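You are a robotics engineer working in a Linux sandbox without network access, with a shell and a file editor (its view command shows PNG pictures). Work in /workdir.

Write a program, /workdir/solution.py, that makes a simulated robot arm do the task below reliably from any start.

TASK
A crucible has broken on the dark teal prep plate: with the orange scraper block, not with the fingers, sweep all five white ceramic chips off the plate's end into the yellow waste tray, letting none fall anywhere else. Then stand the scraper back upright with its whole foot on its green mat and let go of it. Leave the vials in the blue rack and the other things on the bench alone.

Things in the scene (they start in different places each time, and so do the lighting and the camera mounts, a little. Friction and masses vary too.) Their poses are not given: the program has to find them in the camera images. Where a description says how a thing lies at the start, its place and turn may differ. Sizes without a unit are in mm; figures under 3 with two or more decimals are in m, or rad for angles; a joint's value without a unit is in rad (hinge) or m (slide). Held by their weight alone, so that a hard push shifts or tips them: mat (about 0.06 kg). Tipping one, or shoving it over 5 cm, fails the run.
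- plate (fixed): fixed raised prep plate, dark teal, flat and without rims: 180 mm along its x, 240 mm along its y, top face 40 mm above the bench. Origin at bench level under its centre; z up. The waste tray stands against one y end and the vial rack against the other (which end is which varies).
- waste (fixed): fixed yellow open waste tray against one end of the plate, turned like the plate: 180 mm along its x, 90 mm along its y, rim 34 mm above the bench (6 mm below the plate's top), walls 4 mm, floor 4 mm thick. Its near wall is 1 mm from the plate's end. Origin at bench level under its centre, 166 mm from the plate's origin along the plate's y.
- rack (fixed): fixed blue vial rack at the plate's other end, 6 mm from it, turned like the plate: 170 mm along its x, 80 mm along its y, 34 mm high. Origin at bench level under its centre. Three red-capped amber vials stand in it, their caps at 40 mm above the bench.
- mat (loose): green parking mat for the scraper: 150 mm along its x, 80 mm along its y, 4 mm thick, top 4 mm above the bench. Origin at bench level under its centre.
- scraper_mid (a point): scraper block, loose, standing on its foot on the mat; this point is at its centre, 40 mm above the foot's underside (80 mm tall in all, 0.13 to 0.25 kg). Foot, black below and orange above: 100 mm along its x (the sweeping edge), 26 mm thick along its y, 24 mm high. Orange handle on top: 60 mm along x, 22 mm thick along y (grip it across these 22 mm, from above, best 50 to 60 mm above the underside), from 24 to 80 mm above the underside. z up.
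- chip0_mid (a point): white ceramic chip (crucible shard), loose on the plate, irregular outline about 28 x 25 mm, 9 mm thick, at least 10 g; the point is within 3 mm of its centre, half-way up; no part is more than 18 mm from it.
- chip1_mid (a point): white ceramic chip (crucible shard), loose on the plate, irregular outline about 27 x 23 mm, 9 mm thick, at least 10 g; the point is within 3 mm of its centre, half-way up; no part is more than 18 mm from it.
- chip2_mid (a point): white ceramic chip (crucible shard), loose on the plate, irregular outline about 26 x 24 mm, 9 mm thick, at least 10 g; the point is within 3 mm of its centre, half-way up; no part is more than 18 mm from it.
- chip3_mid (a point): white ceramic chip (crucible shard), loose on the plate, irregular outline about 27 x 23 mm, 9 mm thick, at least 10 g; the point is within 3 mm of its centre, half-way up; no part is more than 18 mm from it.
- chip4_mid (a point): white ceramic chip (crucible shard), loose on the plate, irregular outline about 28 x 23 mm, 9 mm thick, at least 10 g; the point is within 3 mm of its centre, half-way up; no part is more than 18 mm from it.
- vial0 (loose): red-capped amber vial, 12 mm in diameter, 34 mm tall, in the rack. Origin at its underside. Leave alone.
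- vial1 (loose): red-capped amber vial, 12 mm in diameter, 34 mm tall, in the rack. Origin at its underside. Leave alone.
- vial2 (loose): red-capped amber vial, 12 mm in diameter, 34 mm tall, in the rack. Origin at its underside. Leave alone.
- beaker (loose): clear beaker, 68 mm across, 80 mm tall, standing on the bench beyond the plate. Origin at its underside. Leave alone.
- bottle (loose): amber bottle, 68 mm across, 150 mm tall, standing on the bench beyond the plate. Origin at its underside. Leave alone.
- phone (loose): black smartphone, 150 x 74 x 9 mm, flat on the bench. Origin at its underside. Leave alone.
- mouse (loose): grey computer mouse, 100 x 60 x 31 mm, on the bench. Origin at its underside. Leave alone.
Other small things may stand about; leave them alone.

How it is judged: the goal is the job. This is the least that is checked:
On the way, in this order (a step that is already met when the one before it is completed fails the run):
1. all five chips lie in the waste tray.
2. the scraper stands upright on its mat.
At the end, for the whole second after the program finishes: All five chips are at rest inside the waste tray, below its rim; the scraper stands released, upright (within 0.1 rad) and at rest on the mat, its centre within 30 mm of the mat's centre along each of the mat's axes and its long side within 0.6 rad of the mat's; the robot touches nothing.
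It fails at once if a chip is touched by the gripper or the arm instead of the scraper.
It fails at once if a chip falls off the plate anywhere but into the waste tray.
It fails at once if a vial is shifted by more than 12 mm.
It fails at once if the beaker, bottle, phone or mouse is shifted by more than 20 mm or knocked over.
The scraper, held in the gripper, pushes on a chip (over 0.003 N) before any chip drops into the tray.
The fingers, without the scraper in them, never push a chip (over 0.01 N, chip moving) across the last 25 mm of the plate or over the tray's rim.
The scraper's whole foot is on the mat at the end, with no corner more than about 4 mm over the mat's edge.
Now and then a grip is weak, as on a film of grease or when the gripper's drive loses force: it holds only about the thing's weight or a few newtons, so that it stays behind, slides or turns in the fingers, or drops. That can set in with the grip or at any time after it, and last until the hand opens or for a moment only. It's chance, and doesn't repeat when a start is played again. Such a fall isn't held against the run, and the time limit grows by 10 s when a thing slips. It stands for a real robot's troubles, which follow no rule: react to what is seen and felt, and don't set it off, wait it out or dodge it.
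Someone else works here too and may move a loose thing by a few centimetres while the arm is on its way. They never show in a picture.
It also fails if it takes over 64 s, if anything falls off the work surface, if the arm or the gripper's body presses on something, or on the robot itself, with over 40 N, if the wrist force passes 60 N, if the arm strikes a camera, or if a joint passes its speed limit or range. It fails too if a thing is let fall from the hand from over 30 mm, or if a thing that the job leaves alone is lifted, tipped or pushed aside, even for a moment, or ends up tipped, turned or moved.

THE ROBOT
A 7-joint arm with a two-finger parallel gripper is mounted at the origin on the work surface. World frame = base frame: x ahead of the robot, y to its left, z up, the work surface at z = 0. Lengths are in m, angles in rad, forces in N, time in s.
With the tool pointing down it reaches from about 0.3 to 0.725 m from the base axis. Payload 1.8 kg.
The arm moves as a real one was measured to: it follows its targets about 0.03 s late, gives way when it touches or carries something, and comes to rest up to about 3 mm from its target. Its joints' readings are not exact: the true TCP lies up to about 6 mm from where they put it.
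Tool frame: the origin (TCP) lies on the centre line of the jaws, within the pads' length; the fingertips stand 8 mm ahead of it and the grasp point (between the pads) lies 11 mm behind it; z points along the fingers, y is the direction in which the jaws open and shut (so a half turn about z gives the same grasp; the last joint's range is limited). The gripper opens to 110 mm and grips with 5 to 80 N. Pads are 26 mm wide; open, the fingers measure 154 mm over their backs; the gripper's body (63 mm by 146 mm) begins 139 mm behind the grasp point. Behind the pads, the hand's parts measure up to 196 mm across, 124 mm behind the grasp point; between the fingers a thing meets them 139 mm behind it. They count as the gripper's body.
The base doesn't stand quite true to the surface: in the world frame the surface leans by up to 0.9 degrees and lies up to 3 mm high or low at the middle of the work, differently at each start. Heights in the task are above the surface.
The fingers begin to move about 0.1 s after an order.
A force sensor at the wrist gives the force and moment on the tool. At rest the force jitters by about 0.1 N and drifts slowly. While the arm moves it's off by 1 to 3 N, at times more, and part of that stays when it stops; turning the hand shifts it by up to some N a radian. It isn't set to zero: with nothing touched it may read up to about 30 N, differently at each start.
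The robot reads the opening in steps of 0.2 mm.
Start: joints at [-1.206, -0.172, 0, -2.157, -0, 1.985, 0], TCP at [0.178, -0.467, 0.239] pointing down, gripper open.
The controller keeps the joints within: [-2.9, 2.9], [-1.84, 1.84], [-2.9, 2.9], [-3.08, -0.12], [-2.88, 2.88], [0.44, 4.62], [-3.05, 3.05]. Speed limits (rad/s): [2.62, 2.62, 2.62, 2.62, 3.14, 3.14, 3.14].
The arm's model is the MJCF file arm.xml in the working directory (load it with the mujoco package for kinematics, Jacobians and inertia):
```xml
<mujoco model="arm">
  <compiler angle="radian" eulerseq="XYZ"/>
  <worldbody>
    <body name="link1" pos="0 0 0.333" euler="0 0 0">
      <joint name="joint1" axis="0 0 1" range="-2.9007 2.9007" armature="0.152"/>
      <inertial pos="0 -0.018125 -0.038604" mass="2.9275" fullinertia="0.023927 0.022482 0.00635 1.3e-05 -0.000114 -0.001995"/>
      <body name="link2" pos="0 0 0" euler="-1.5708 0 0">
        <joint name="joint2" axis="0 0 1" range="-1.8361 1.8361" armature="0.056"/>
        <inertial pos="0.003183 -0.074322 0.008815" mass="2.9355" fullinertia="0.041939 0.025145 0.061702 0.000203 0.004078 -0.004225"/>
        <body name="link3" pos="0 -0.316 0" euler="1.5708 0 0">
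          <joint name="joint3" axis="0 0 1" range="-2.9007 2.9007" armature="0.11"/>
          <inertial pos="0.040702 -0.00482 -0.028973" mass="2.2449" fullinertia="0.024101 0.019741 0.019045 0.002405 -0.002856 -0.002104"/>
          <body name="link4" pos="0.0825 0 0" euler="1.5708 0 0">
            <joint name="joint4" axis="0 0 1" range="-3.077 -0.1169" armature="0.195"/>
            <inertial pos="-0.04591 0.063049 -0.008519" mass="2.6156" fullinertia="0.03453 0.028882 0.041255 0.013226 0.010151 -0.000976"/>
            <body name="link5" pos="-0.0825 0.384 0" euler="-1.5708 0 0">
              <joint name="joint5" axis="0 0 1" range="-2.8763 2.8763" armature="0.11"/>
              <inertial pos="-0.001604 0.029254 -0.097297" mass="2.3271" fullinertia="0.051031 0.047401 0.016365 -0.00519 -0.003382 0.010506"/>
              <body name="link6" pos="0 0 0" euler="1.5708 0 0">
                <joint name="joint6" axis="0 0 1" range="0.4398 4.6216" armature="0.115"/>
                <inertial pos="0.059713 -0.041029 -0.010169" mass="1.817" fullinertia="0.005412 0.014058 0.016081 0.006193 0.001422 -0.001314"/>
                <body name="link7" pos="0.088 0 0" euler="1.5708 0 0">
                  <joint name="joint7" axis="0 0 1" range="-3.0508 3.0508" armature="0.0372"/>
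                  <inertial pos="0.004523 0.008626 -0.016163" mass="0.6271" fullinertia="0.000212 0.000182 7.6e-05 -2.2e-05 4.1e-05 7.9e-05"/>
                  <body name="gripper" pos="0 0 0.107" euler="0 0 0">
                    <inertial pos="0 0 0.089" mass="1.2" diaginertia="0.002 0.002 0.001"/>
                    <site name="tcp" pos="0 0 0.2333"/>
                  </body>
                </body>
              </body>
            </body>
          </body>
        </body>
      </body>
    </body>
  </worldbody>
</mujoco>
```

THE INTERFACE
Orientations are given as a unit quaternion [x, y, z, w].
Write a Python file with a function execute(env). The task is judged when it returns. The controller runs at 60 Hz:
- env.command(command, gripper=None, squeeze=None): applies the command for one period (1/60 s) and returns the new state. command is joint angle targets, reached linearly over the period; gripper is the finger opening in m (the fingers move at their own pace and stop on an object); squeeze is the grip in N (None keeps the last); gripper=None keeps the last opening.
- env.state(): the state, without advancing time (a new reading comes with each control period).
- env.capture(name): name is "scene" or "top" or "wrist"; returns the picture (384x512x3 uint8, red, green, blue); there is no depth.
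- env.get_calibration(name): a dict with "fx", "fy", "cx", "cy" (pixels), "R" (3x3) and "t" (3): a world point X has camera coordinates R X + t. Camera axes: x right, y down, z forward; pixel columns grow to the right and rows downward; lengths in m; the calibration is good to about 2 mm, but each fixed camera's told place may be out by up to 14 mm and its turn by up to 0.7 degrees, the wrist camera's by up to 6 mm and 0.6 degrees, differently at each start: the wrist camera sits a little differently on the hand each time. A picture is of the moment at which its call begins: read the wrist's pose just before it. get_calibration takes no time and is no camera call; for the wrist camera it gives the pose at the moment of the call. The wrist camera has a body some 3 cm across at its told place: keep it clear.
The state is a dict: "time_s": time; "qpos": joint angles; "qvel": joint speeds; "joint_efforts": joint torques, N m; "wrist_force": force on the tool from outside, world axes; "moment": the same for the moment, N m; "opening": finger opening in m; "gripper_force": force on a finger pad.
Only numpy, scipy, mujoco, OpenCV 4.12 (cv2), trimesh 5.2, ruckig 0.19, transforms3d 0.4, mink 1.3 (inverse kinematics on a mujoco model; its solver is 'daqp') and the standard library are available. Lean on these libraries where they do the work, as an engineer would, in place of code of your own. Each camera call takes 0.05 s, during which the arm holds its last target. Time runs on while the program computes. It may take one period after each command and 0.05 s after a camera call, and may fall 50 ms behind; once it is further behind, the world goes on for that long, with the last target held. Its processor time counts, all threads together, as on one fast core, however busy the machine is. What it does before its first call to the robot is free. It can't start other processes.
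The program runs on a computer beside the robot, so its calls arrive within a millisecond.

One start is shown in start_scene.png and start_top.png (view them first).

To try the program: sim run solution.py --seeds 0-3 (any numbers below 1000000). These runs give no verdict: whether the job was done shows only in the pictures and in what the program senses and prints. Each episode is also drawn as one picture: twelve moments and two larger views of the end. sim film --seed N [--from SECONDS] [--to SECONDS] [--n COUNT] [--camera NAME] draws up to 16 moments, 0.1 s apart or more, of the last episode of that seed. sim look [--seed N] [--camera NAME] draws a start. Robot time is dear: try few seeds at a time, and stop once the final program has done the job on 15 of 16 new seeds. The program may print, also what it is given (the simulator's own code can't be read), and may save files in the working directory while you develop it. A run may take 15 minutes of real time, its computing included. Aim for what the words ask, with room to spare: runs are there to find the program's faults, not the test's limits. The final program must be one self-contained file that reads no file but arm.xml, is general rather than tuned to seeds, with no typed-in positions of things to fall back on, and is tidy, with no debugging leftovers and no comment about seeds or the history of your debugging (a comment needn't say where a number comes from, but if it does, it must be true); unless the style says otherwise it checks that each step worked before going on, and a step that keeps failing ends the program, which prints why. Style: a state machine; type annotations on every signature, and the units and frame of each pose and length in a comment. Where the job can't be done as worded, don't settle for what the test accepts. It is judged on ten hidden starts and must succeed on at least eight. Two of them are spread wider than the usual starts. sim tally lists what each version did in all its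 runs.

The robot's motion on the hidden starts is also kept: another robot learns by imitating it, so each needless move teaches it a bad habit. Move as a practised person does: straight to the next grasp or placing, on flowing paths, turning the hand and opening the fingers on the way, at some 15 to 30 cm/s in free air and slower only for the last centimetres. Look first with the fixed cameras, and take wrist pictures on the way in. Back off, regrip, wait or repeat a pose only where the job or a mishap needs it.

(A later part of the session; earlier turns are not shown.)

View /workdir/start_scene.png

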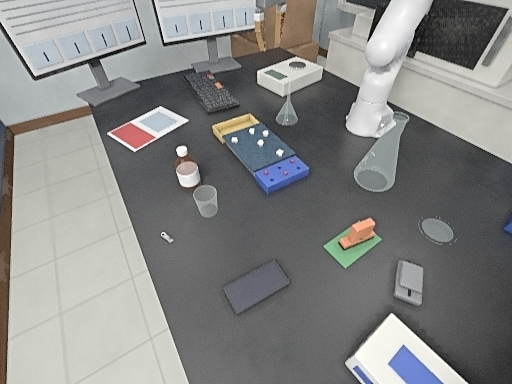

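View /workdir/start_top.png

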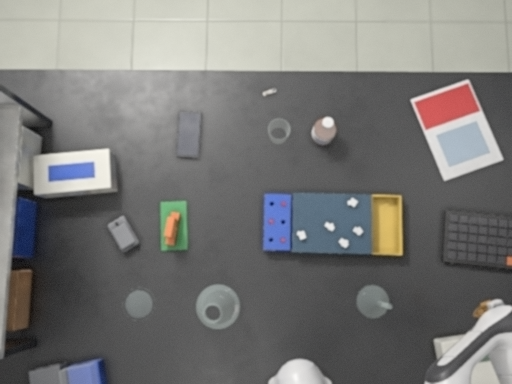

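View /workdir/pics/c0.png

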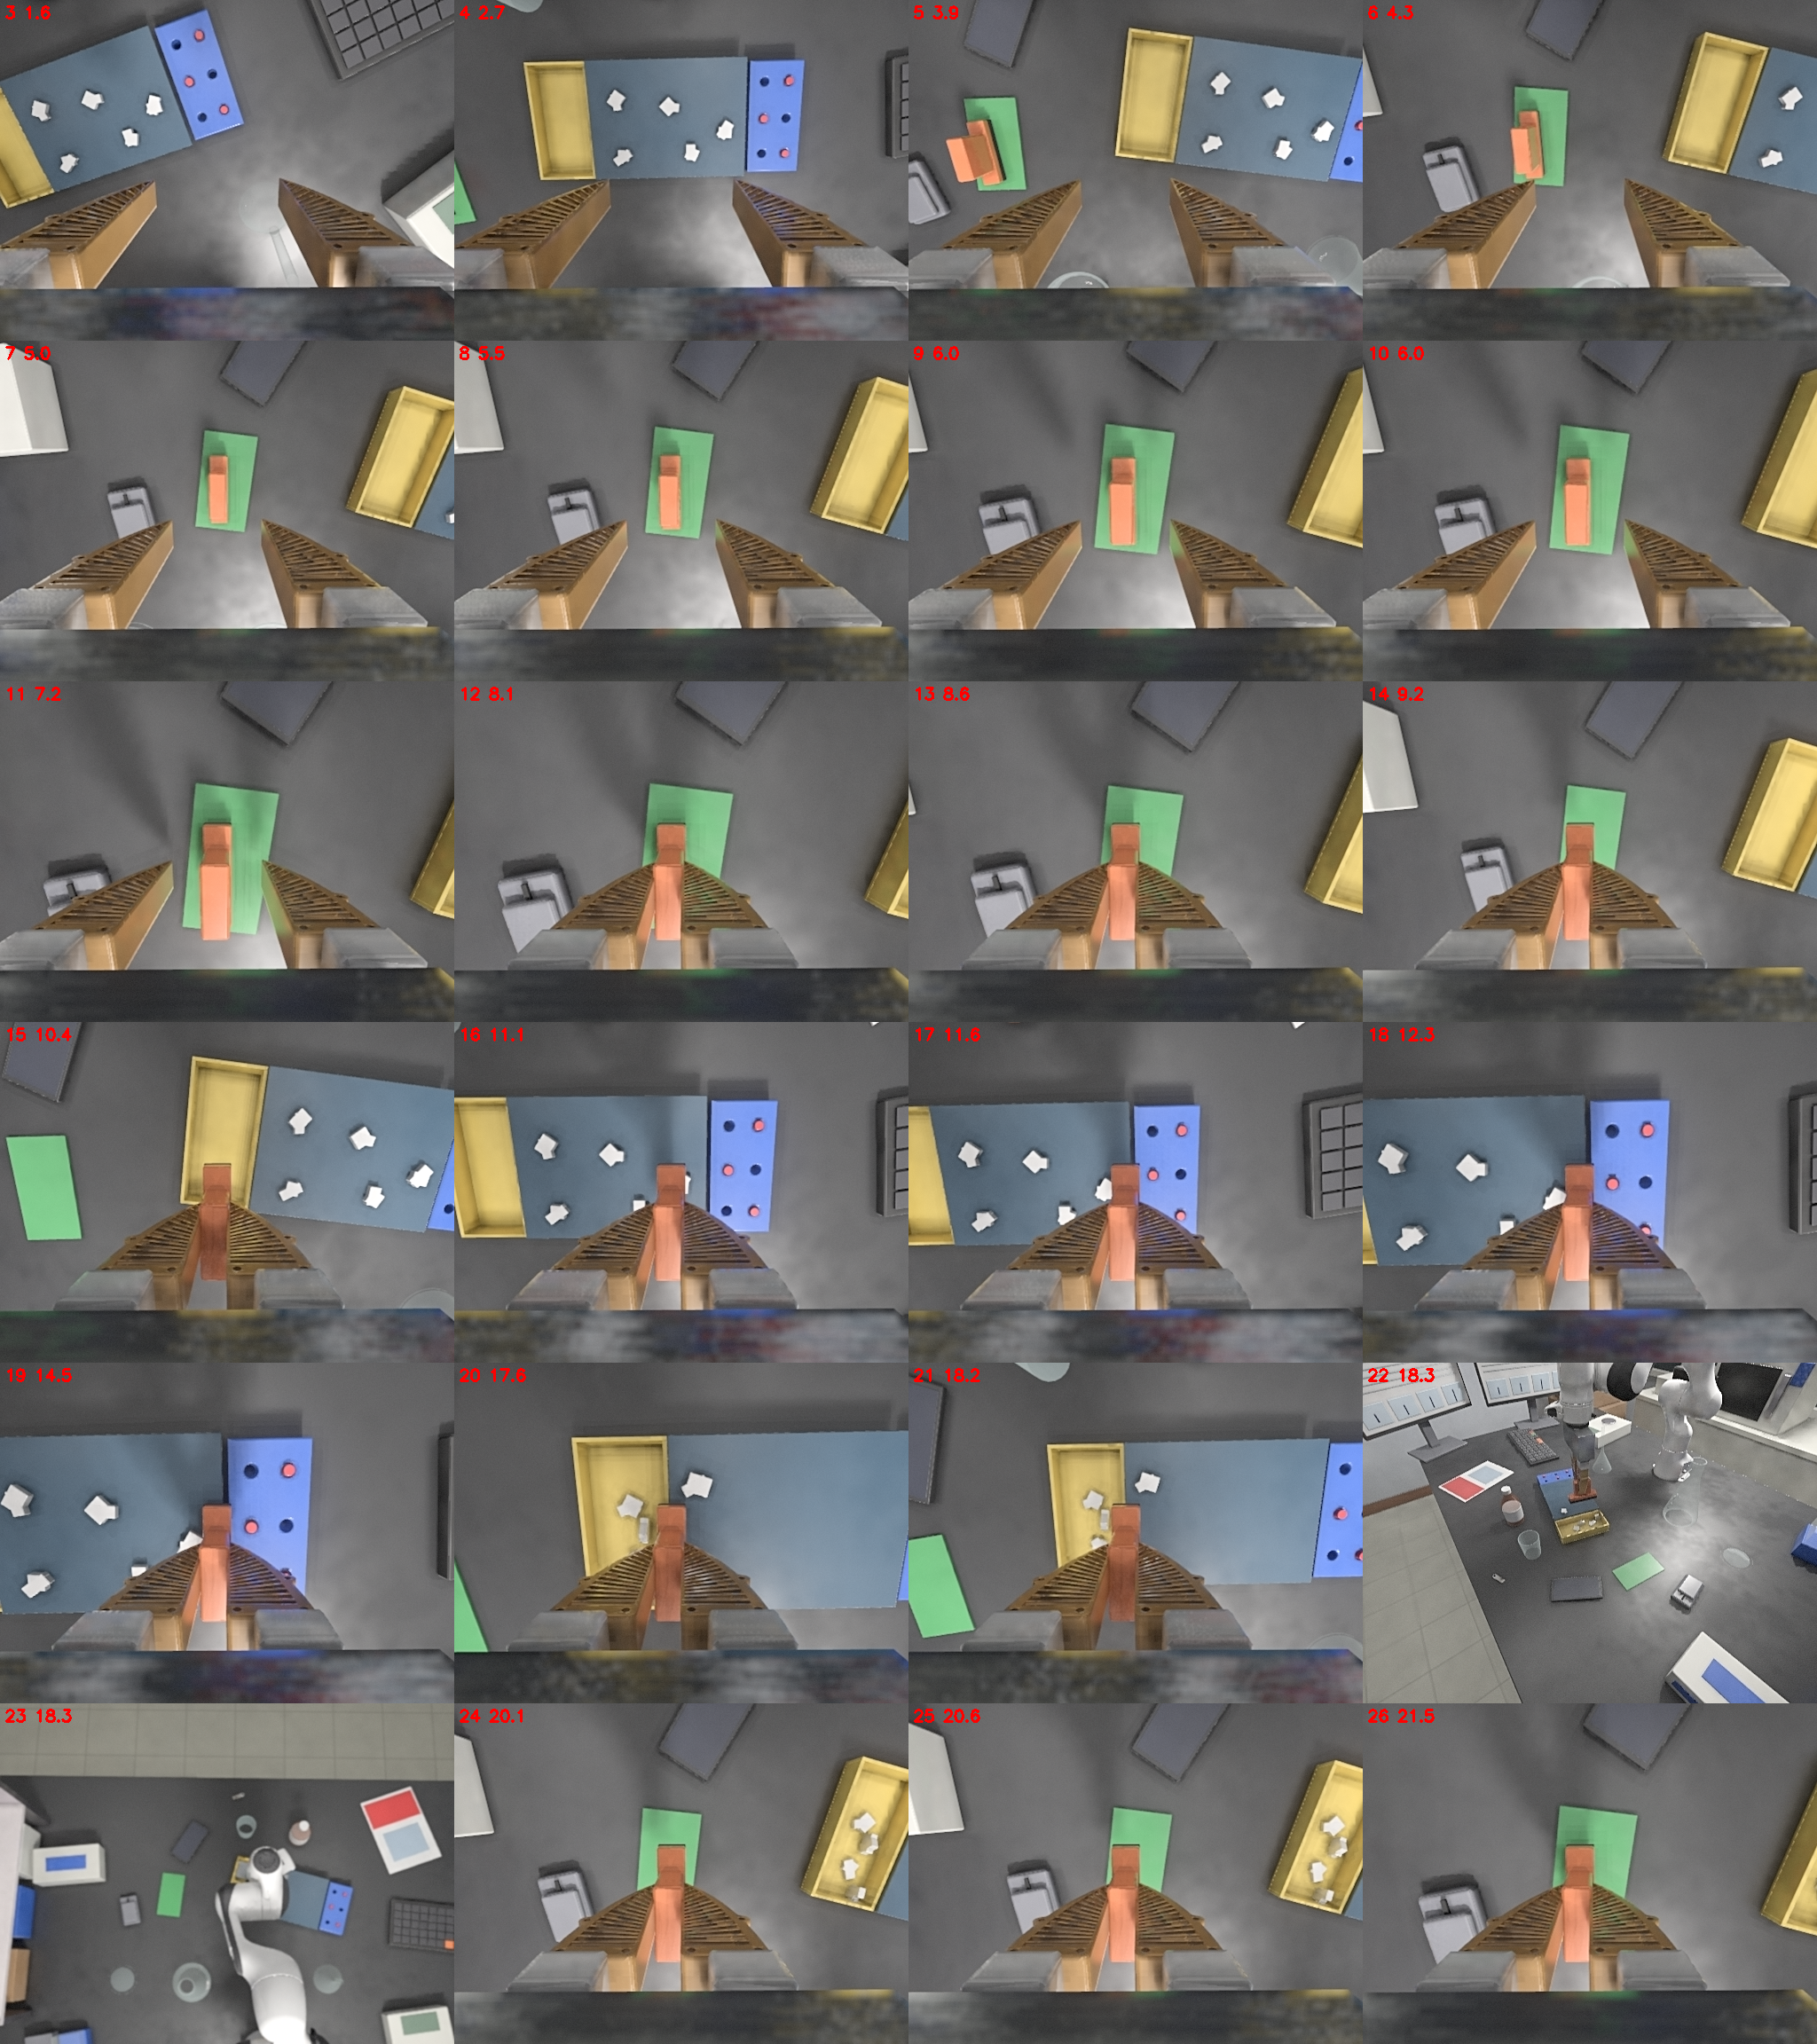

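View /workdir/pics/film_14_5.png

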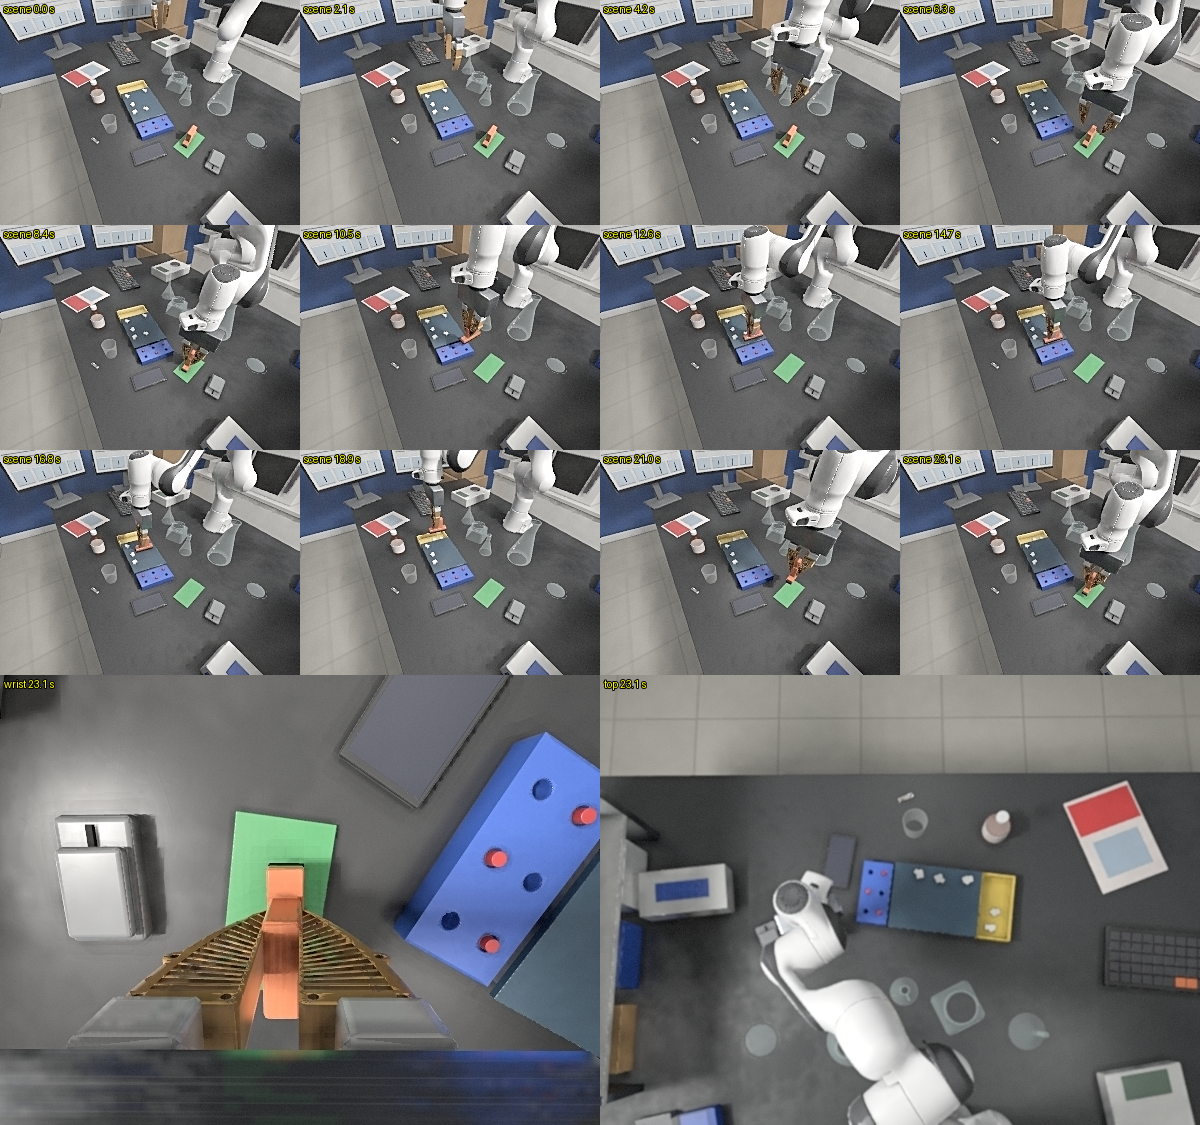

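```bash
cd /workdir; cat > a4.py <<'E'
import pickle,glob,cv2,numpy as np,mujoco
np.set_printoptions(precision=3,suppress=True,linewidth=160)
m=mujoco.MjModel.from_xml_path('arm.xml');d=mujoco.MjData(m)
out=[]
for k,i in ((0,2),(0,11),(0,14),(1,2),(1,11),(1,15)):
    n,im,c,s=pickle.load(open(f'data/c_{k:03d}.pkl','rb'))[0][i]
    d.qpos[:]=s['qpos'];mujoco.mj_kinematics(m,d);Rt=d.site_xmat[0].reshape(3,3);p=d.site_xpos[0]
    print(Rt.T@(-c['R'].T@c['t']-p))
    def pr(X):
        Y=(np.array(X)@Rt.T+p)@c['R'].T+c['t'];return np.c_[Y[:,0]/Y[:,2]*c['fx']+c['cx'],Y[:,1]/Y[:,2]*c['fy']+c['cy']]
    big=cv2.resize(im[...,::-1],None,fx=2,fy=2,interpolation=cv2.INTER_CUBIC);w=s['opening']/2
    for g in(-1,1):
        P=pr([[.013,g*(w+.03),-.09],[.013,g*w,.008],[-.013,g*w,.008],[-.013,g*w,-.09]])
        cv2.polylines(big,[np.int32((P+.25)*2)],False,(0,255,0),1)
    out.append(big[300:])
    if i==11:
        h=cv2.cvtColor(im,cv2.COLOR_RGB2HSV)
        for r in range(150,300,8):print(r,h[r,244],im[r,244],'|',h[r,170],h[r,330])
cv2.imwrite('pics/z.png',np.hstack([np.vstack(out[:3]),np.vstack(out[3:])]))
E
python a4.py
```

View /workdir/pics/z.png

```text
[ 0.076  0.012 -0.213]
[ 0.076  0.012 -0.213]
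150 [ 64  91 132] [ 85 132  91] | [30  3 83] [ 45   4 115]
158 [50 74 96] [77 96 68] | [ 0  3 86] [ 60   2 112]
166 [  9 143 192] [192 118  84] | [165   5 101] [ 60   2 117]
174 [  9 146 191] [191 115  82] | [  0   2 106] [ 60   2 118]
182 [  9 140 186] [186 115  84] | [  0   2 114] [ 60   2 115]
190 [ 10 144 166] [166 102  72] | [  0   2 108] [ 30   2 113]
198 [ 10 151 171] [171 103  70] | [  0   2 114] [ 30   5 112]
206 [ 10 136 200] [200 129  93] | [ 15  14 111] [ 30   2 115]
214 [  9 128 255] [255 167 127] | [ 16 136 101] [ 23  47 108]
222 [  9 126 255] [255 168 129] | [ 16 124 103] [ 18 129  93]
230 [  9 124 255] [255 169 131] | [ 17 134 116] [ 18  85 126]
238 [  9 122 255] [255 171 133] | [ 16 116 172] [ 17 135  83]
246 [  9 119 254] [254 171 135] | [ 17 116 171] [ 18 115 113]
254 [  9 117 255] [255 173 138] | [ 17 116 172] [ 17  84 121]
262 [  9 112 255] [255 177 143] | [ 16 122 176] [ 17  83 104]
270 [  9 107 255] [255 179 148] | [ 16 119 170] [ 18 104 105]
278 [  9 101 255] [255 183 154] | [ 16  53 139] [ 18 131 109]
286 [  9 100 253] [253 183 154] | [  8   8 128] [ 17 111 131]
294 [  8  18 169] [169 160 157] | [ 10   6 127] [ 16 112 127]
[ 0.076  0.012 -0.213]
[ 0.076  0.012 -0.213]
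[ 0.076  0.012 -0.213]
150 [ 65  93 195] [124 195 136] | [ 20   5 142] [ 30   2 107]
158 [ 63  75 180] [127 180 132] | [ 15   7 142] [ 15   5 107]
166 [ 10 131 255] [255 168 124] | [ 20   6 135] [ 15   5 100]
174 [ 10 135 255] [255 164 120] | [ 10   6 137] [15  5 99]
182 [  9 136 253] [253 159 118] | [ 20   6 133] [15  5 95]
190 [  9 170 178] [178  94  59] | [ 10   6 137] [15  6 84]
198 [  9 161 192] [192 109  71] | [ 20   6 132] [15  7 71]
206 [ 11 152 175] [175 109  71] | [ 24  73 109] [20 12 64]
214 [  9 140 241] [241 149 109] | [ 15 188  61] [ 16 142  77]
222 [  9 145 216] [216 130  93] | [ 19 127 108] [ 13  94 103]
230 [  9 146 197] [197 118  84] | [ 14 145 144] [ 14 110  86]
238 [  9 152 180] [180 105  73] | [ 14 141 155] [ 16  93 137]
246 [  9 148 193] [193 115  81] | [ 14 142 153] [ 16 104 103]
254 [  9 145 214] [214 129  92] | [ 14 139 156] [ 19 125  96]
262 [  9 141 237] [237 145 106] | [ 14 139 160] [ 18 113 115]
270 [  9 139 254] [254 158 116] | [ 14 110 179] [ 18 134 110]
278 [ 10 133 255] [255 167 122] | [ 15  26 119] [ 20 120 117]
286 [ 11 127 255] [255 173 128] | [ 15   4 114] [ 15 129 101]
294 [  9  97 113] [113  83  70] | [ 15   5 113] [ 13 127  94]
[ 0.076  0.012 -0.213]
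```

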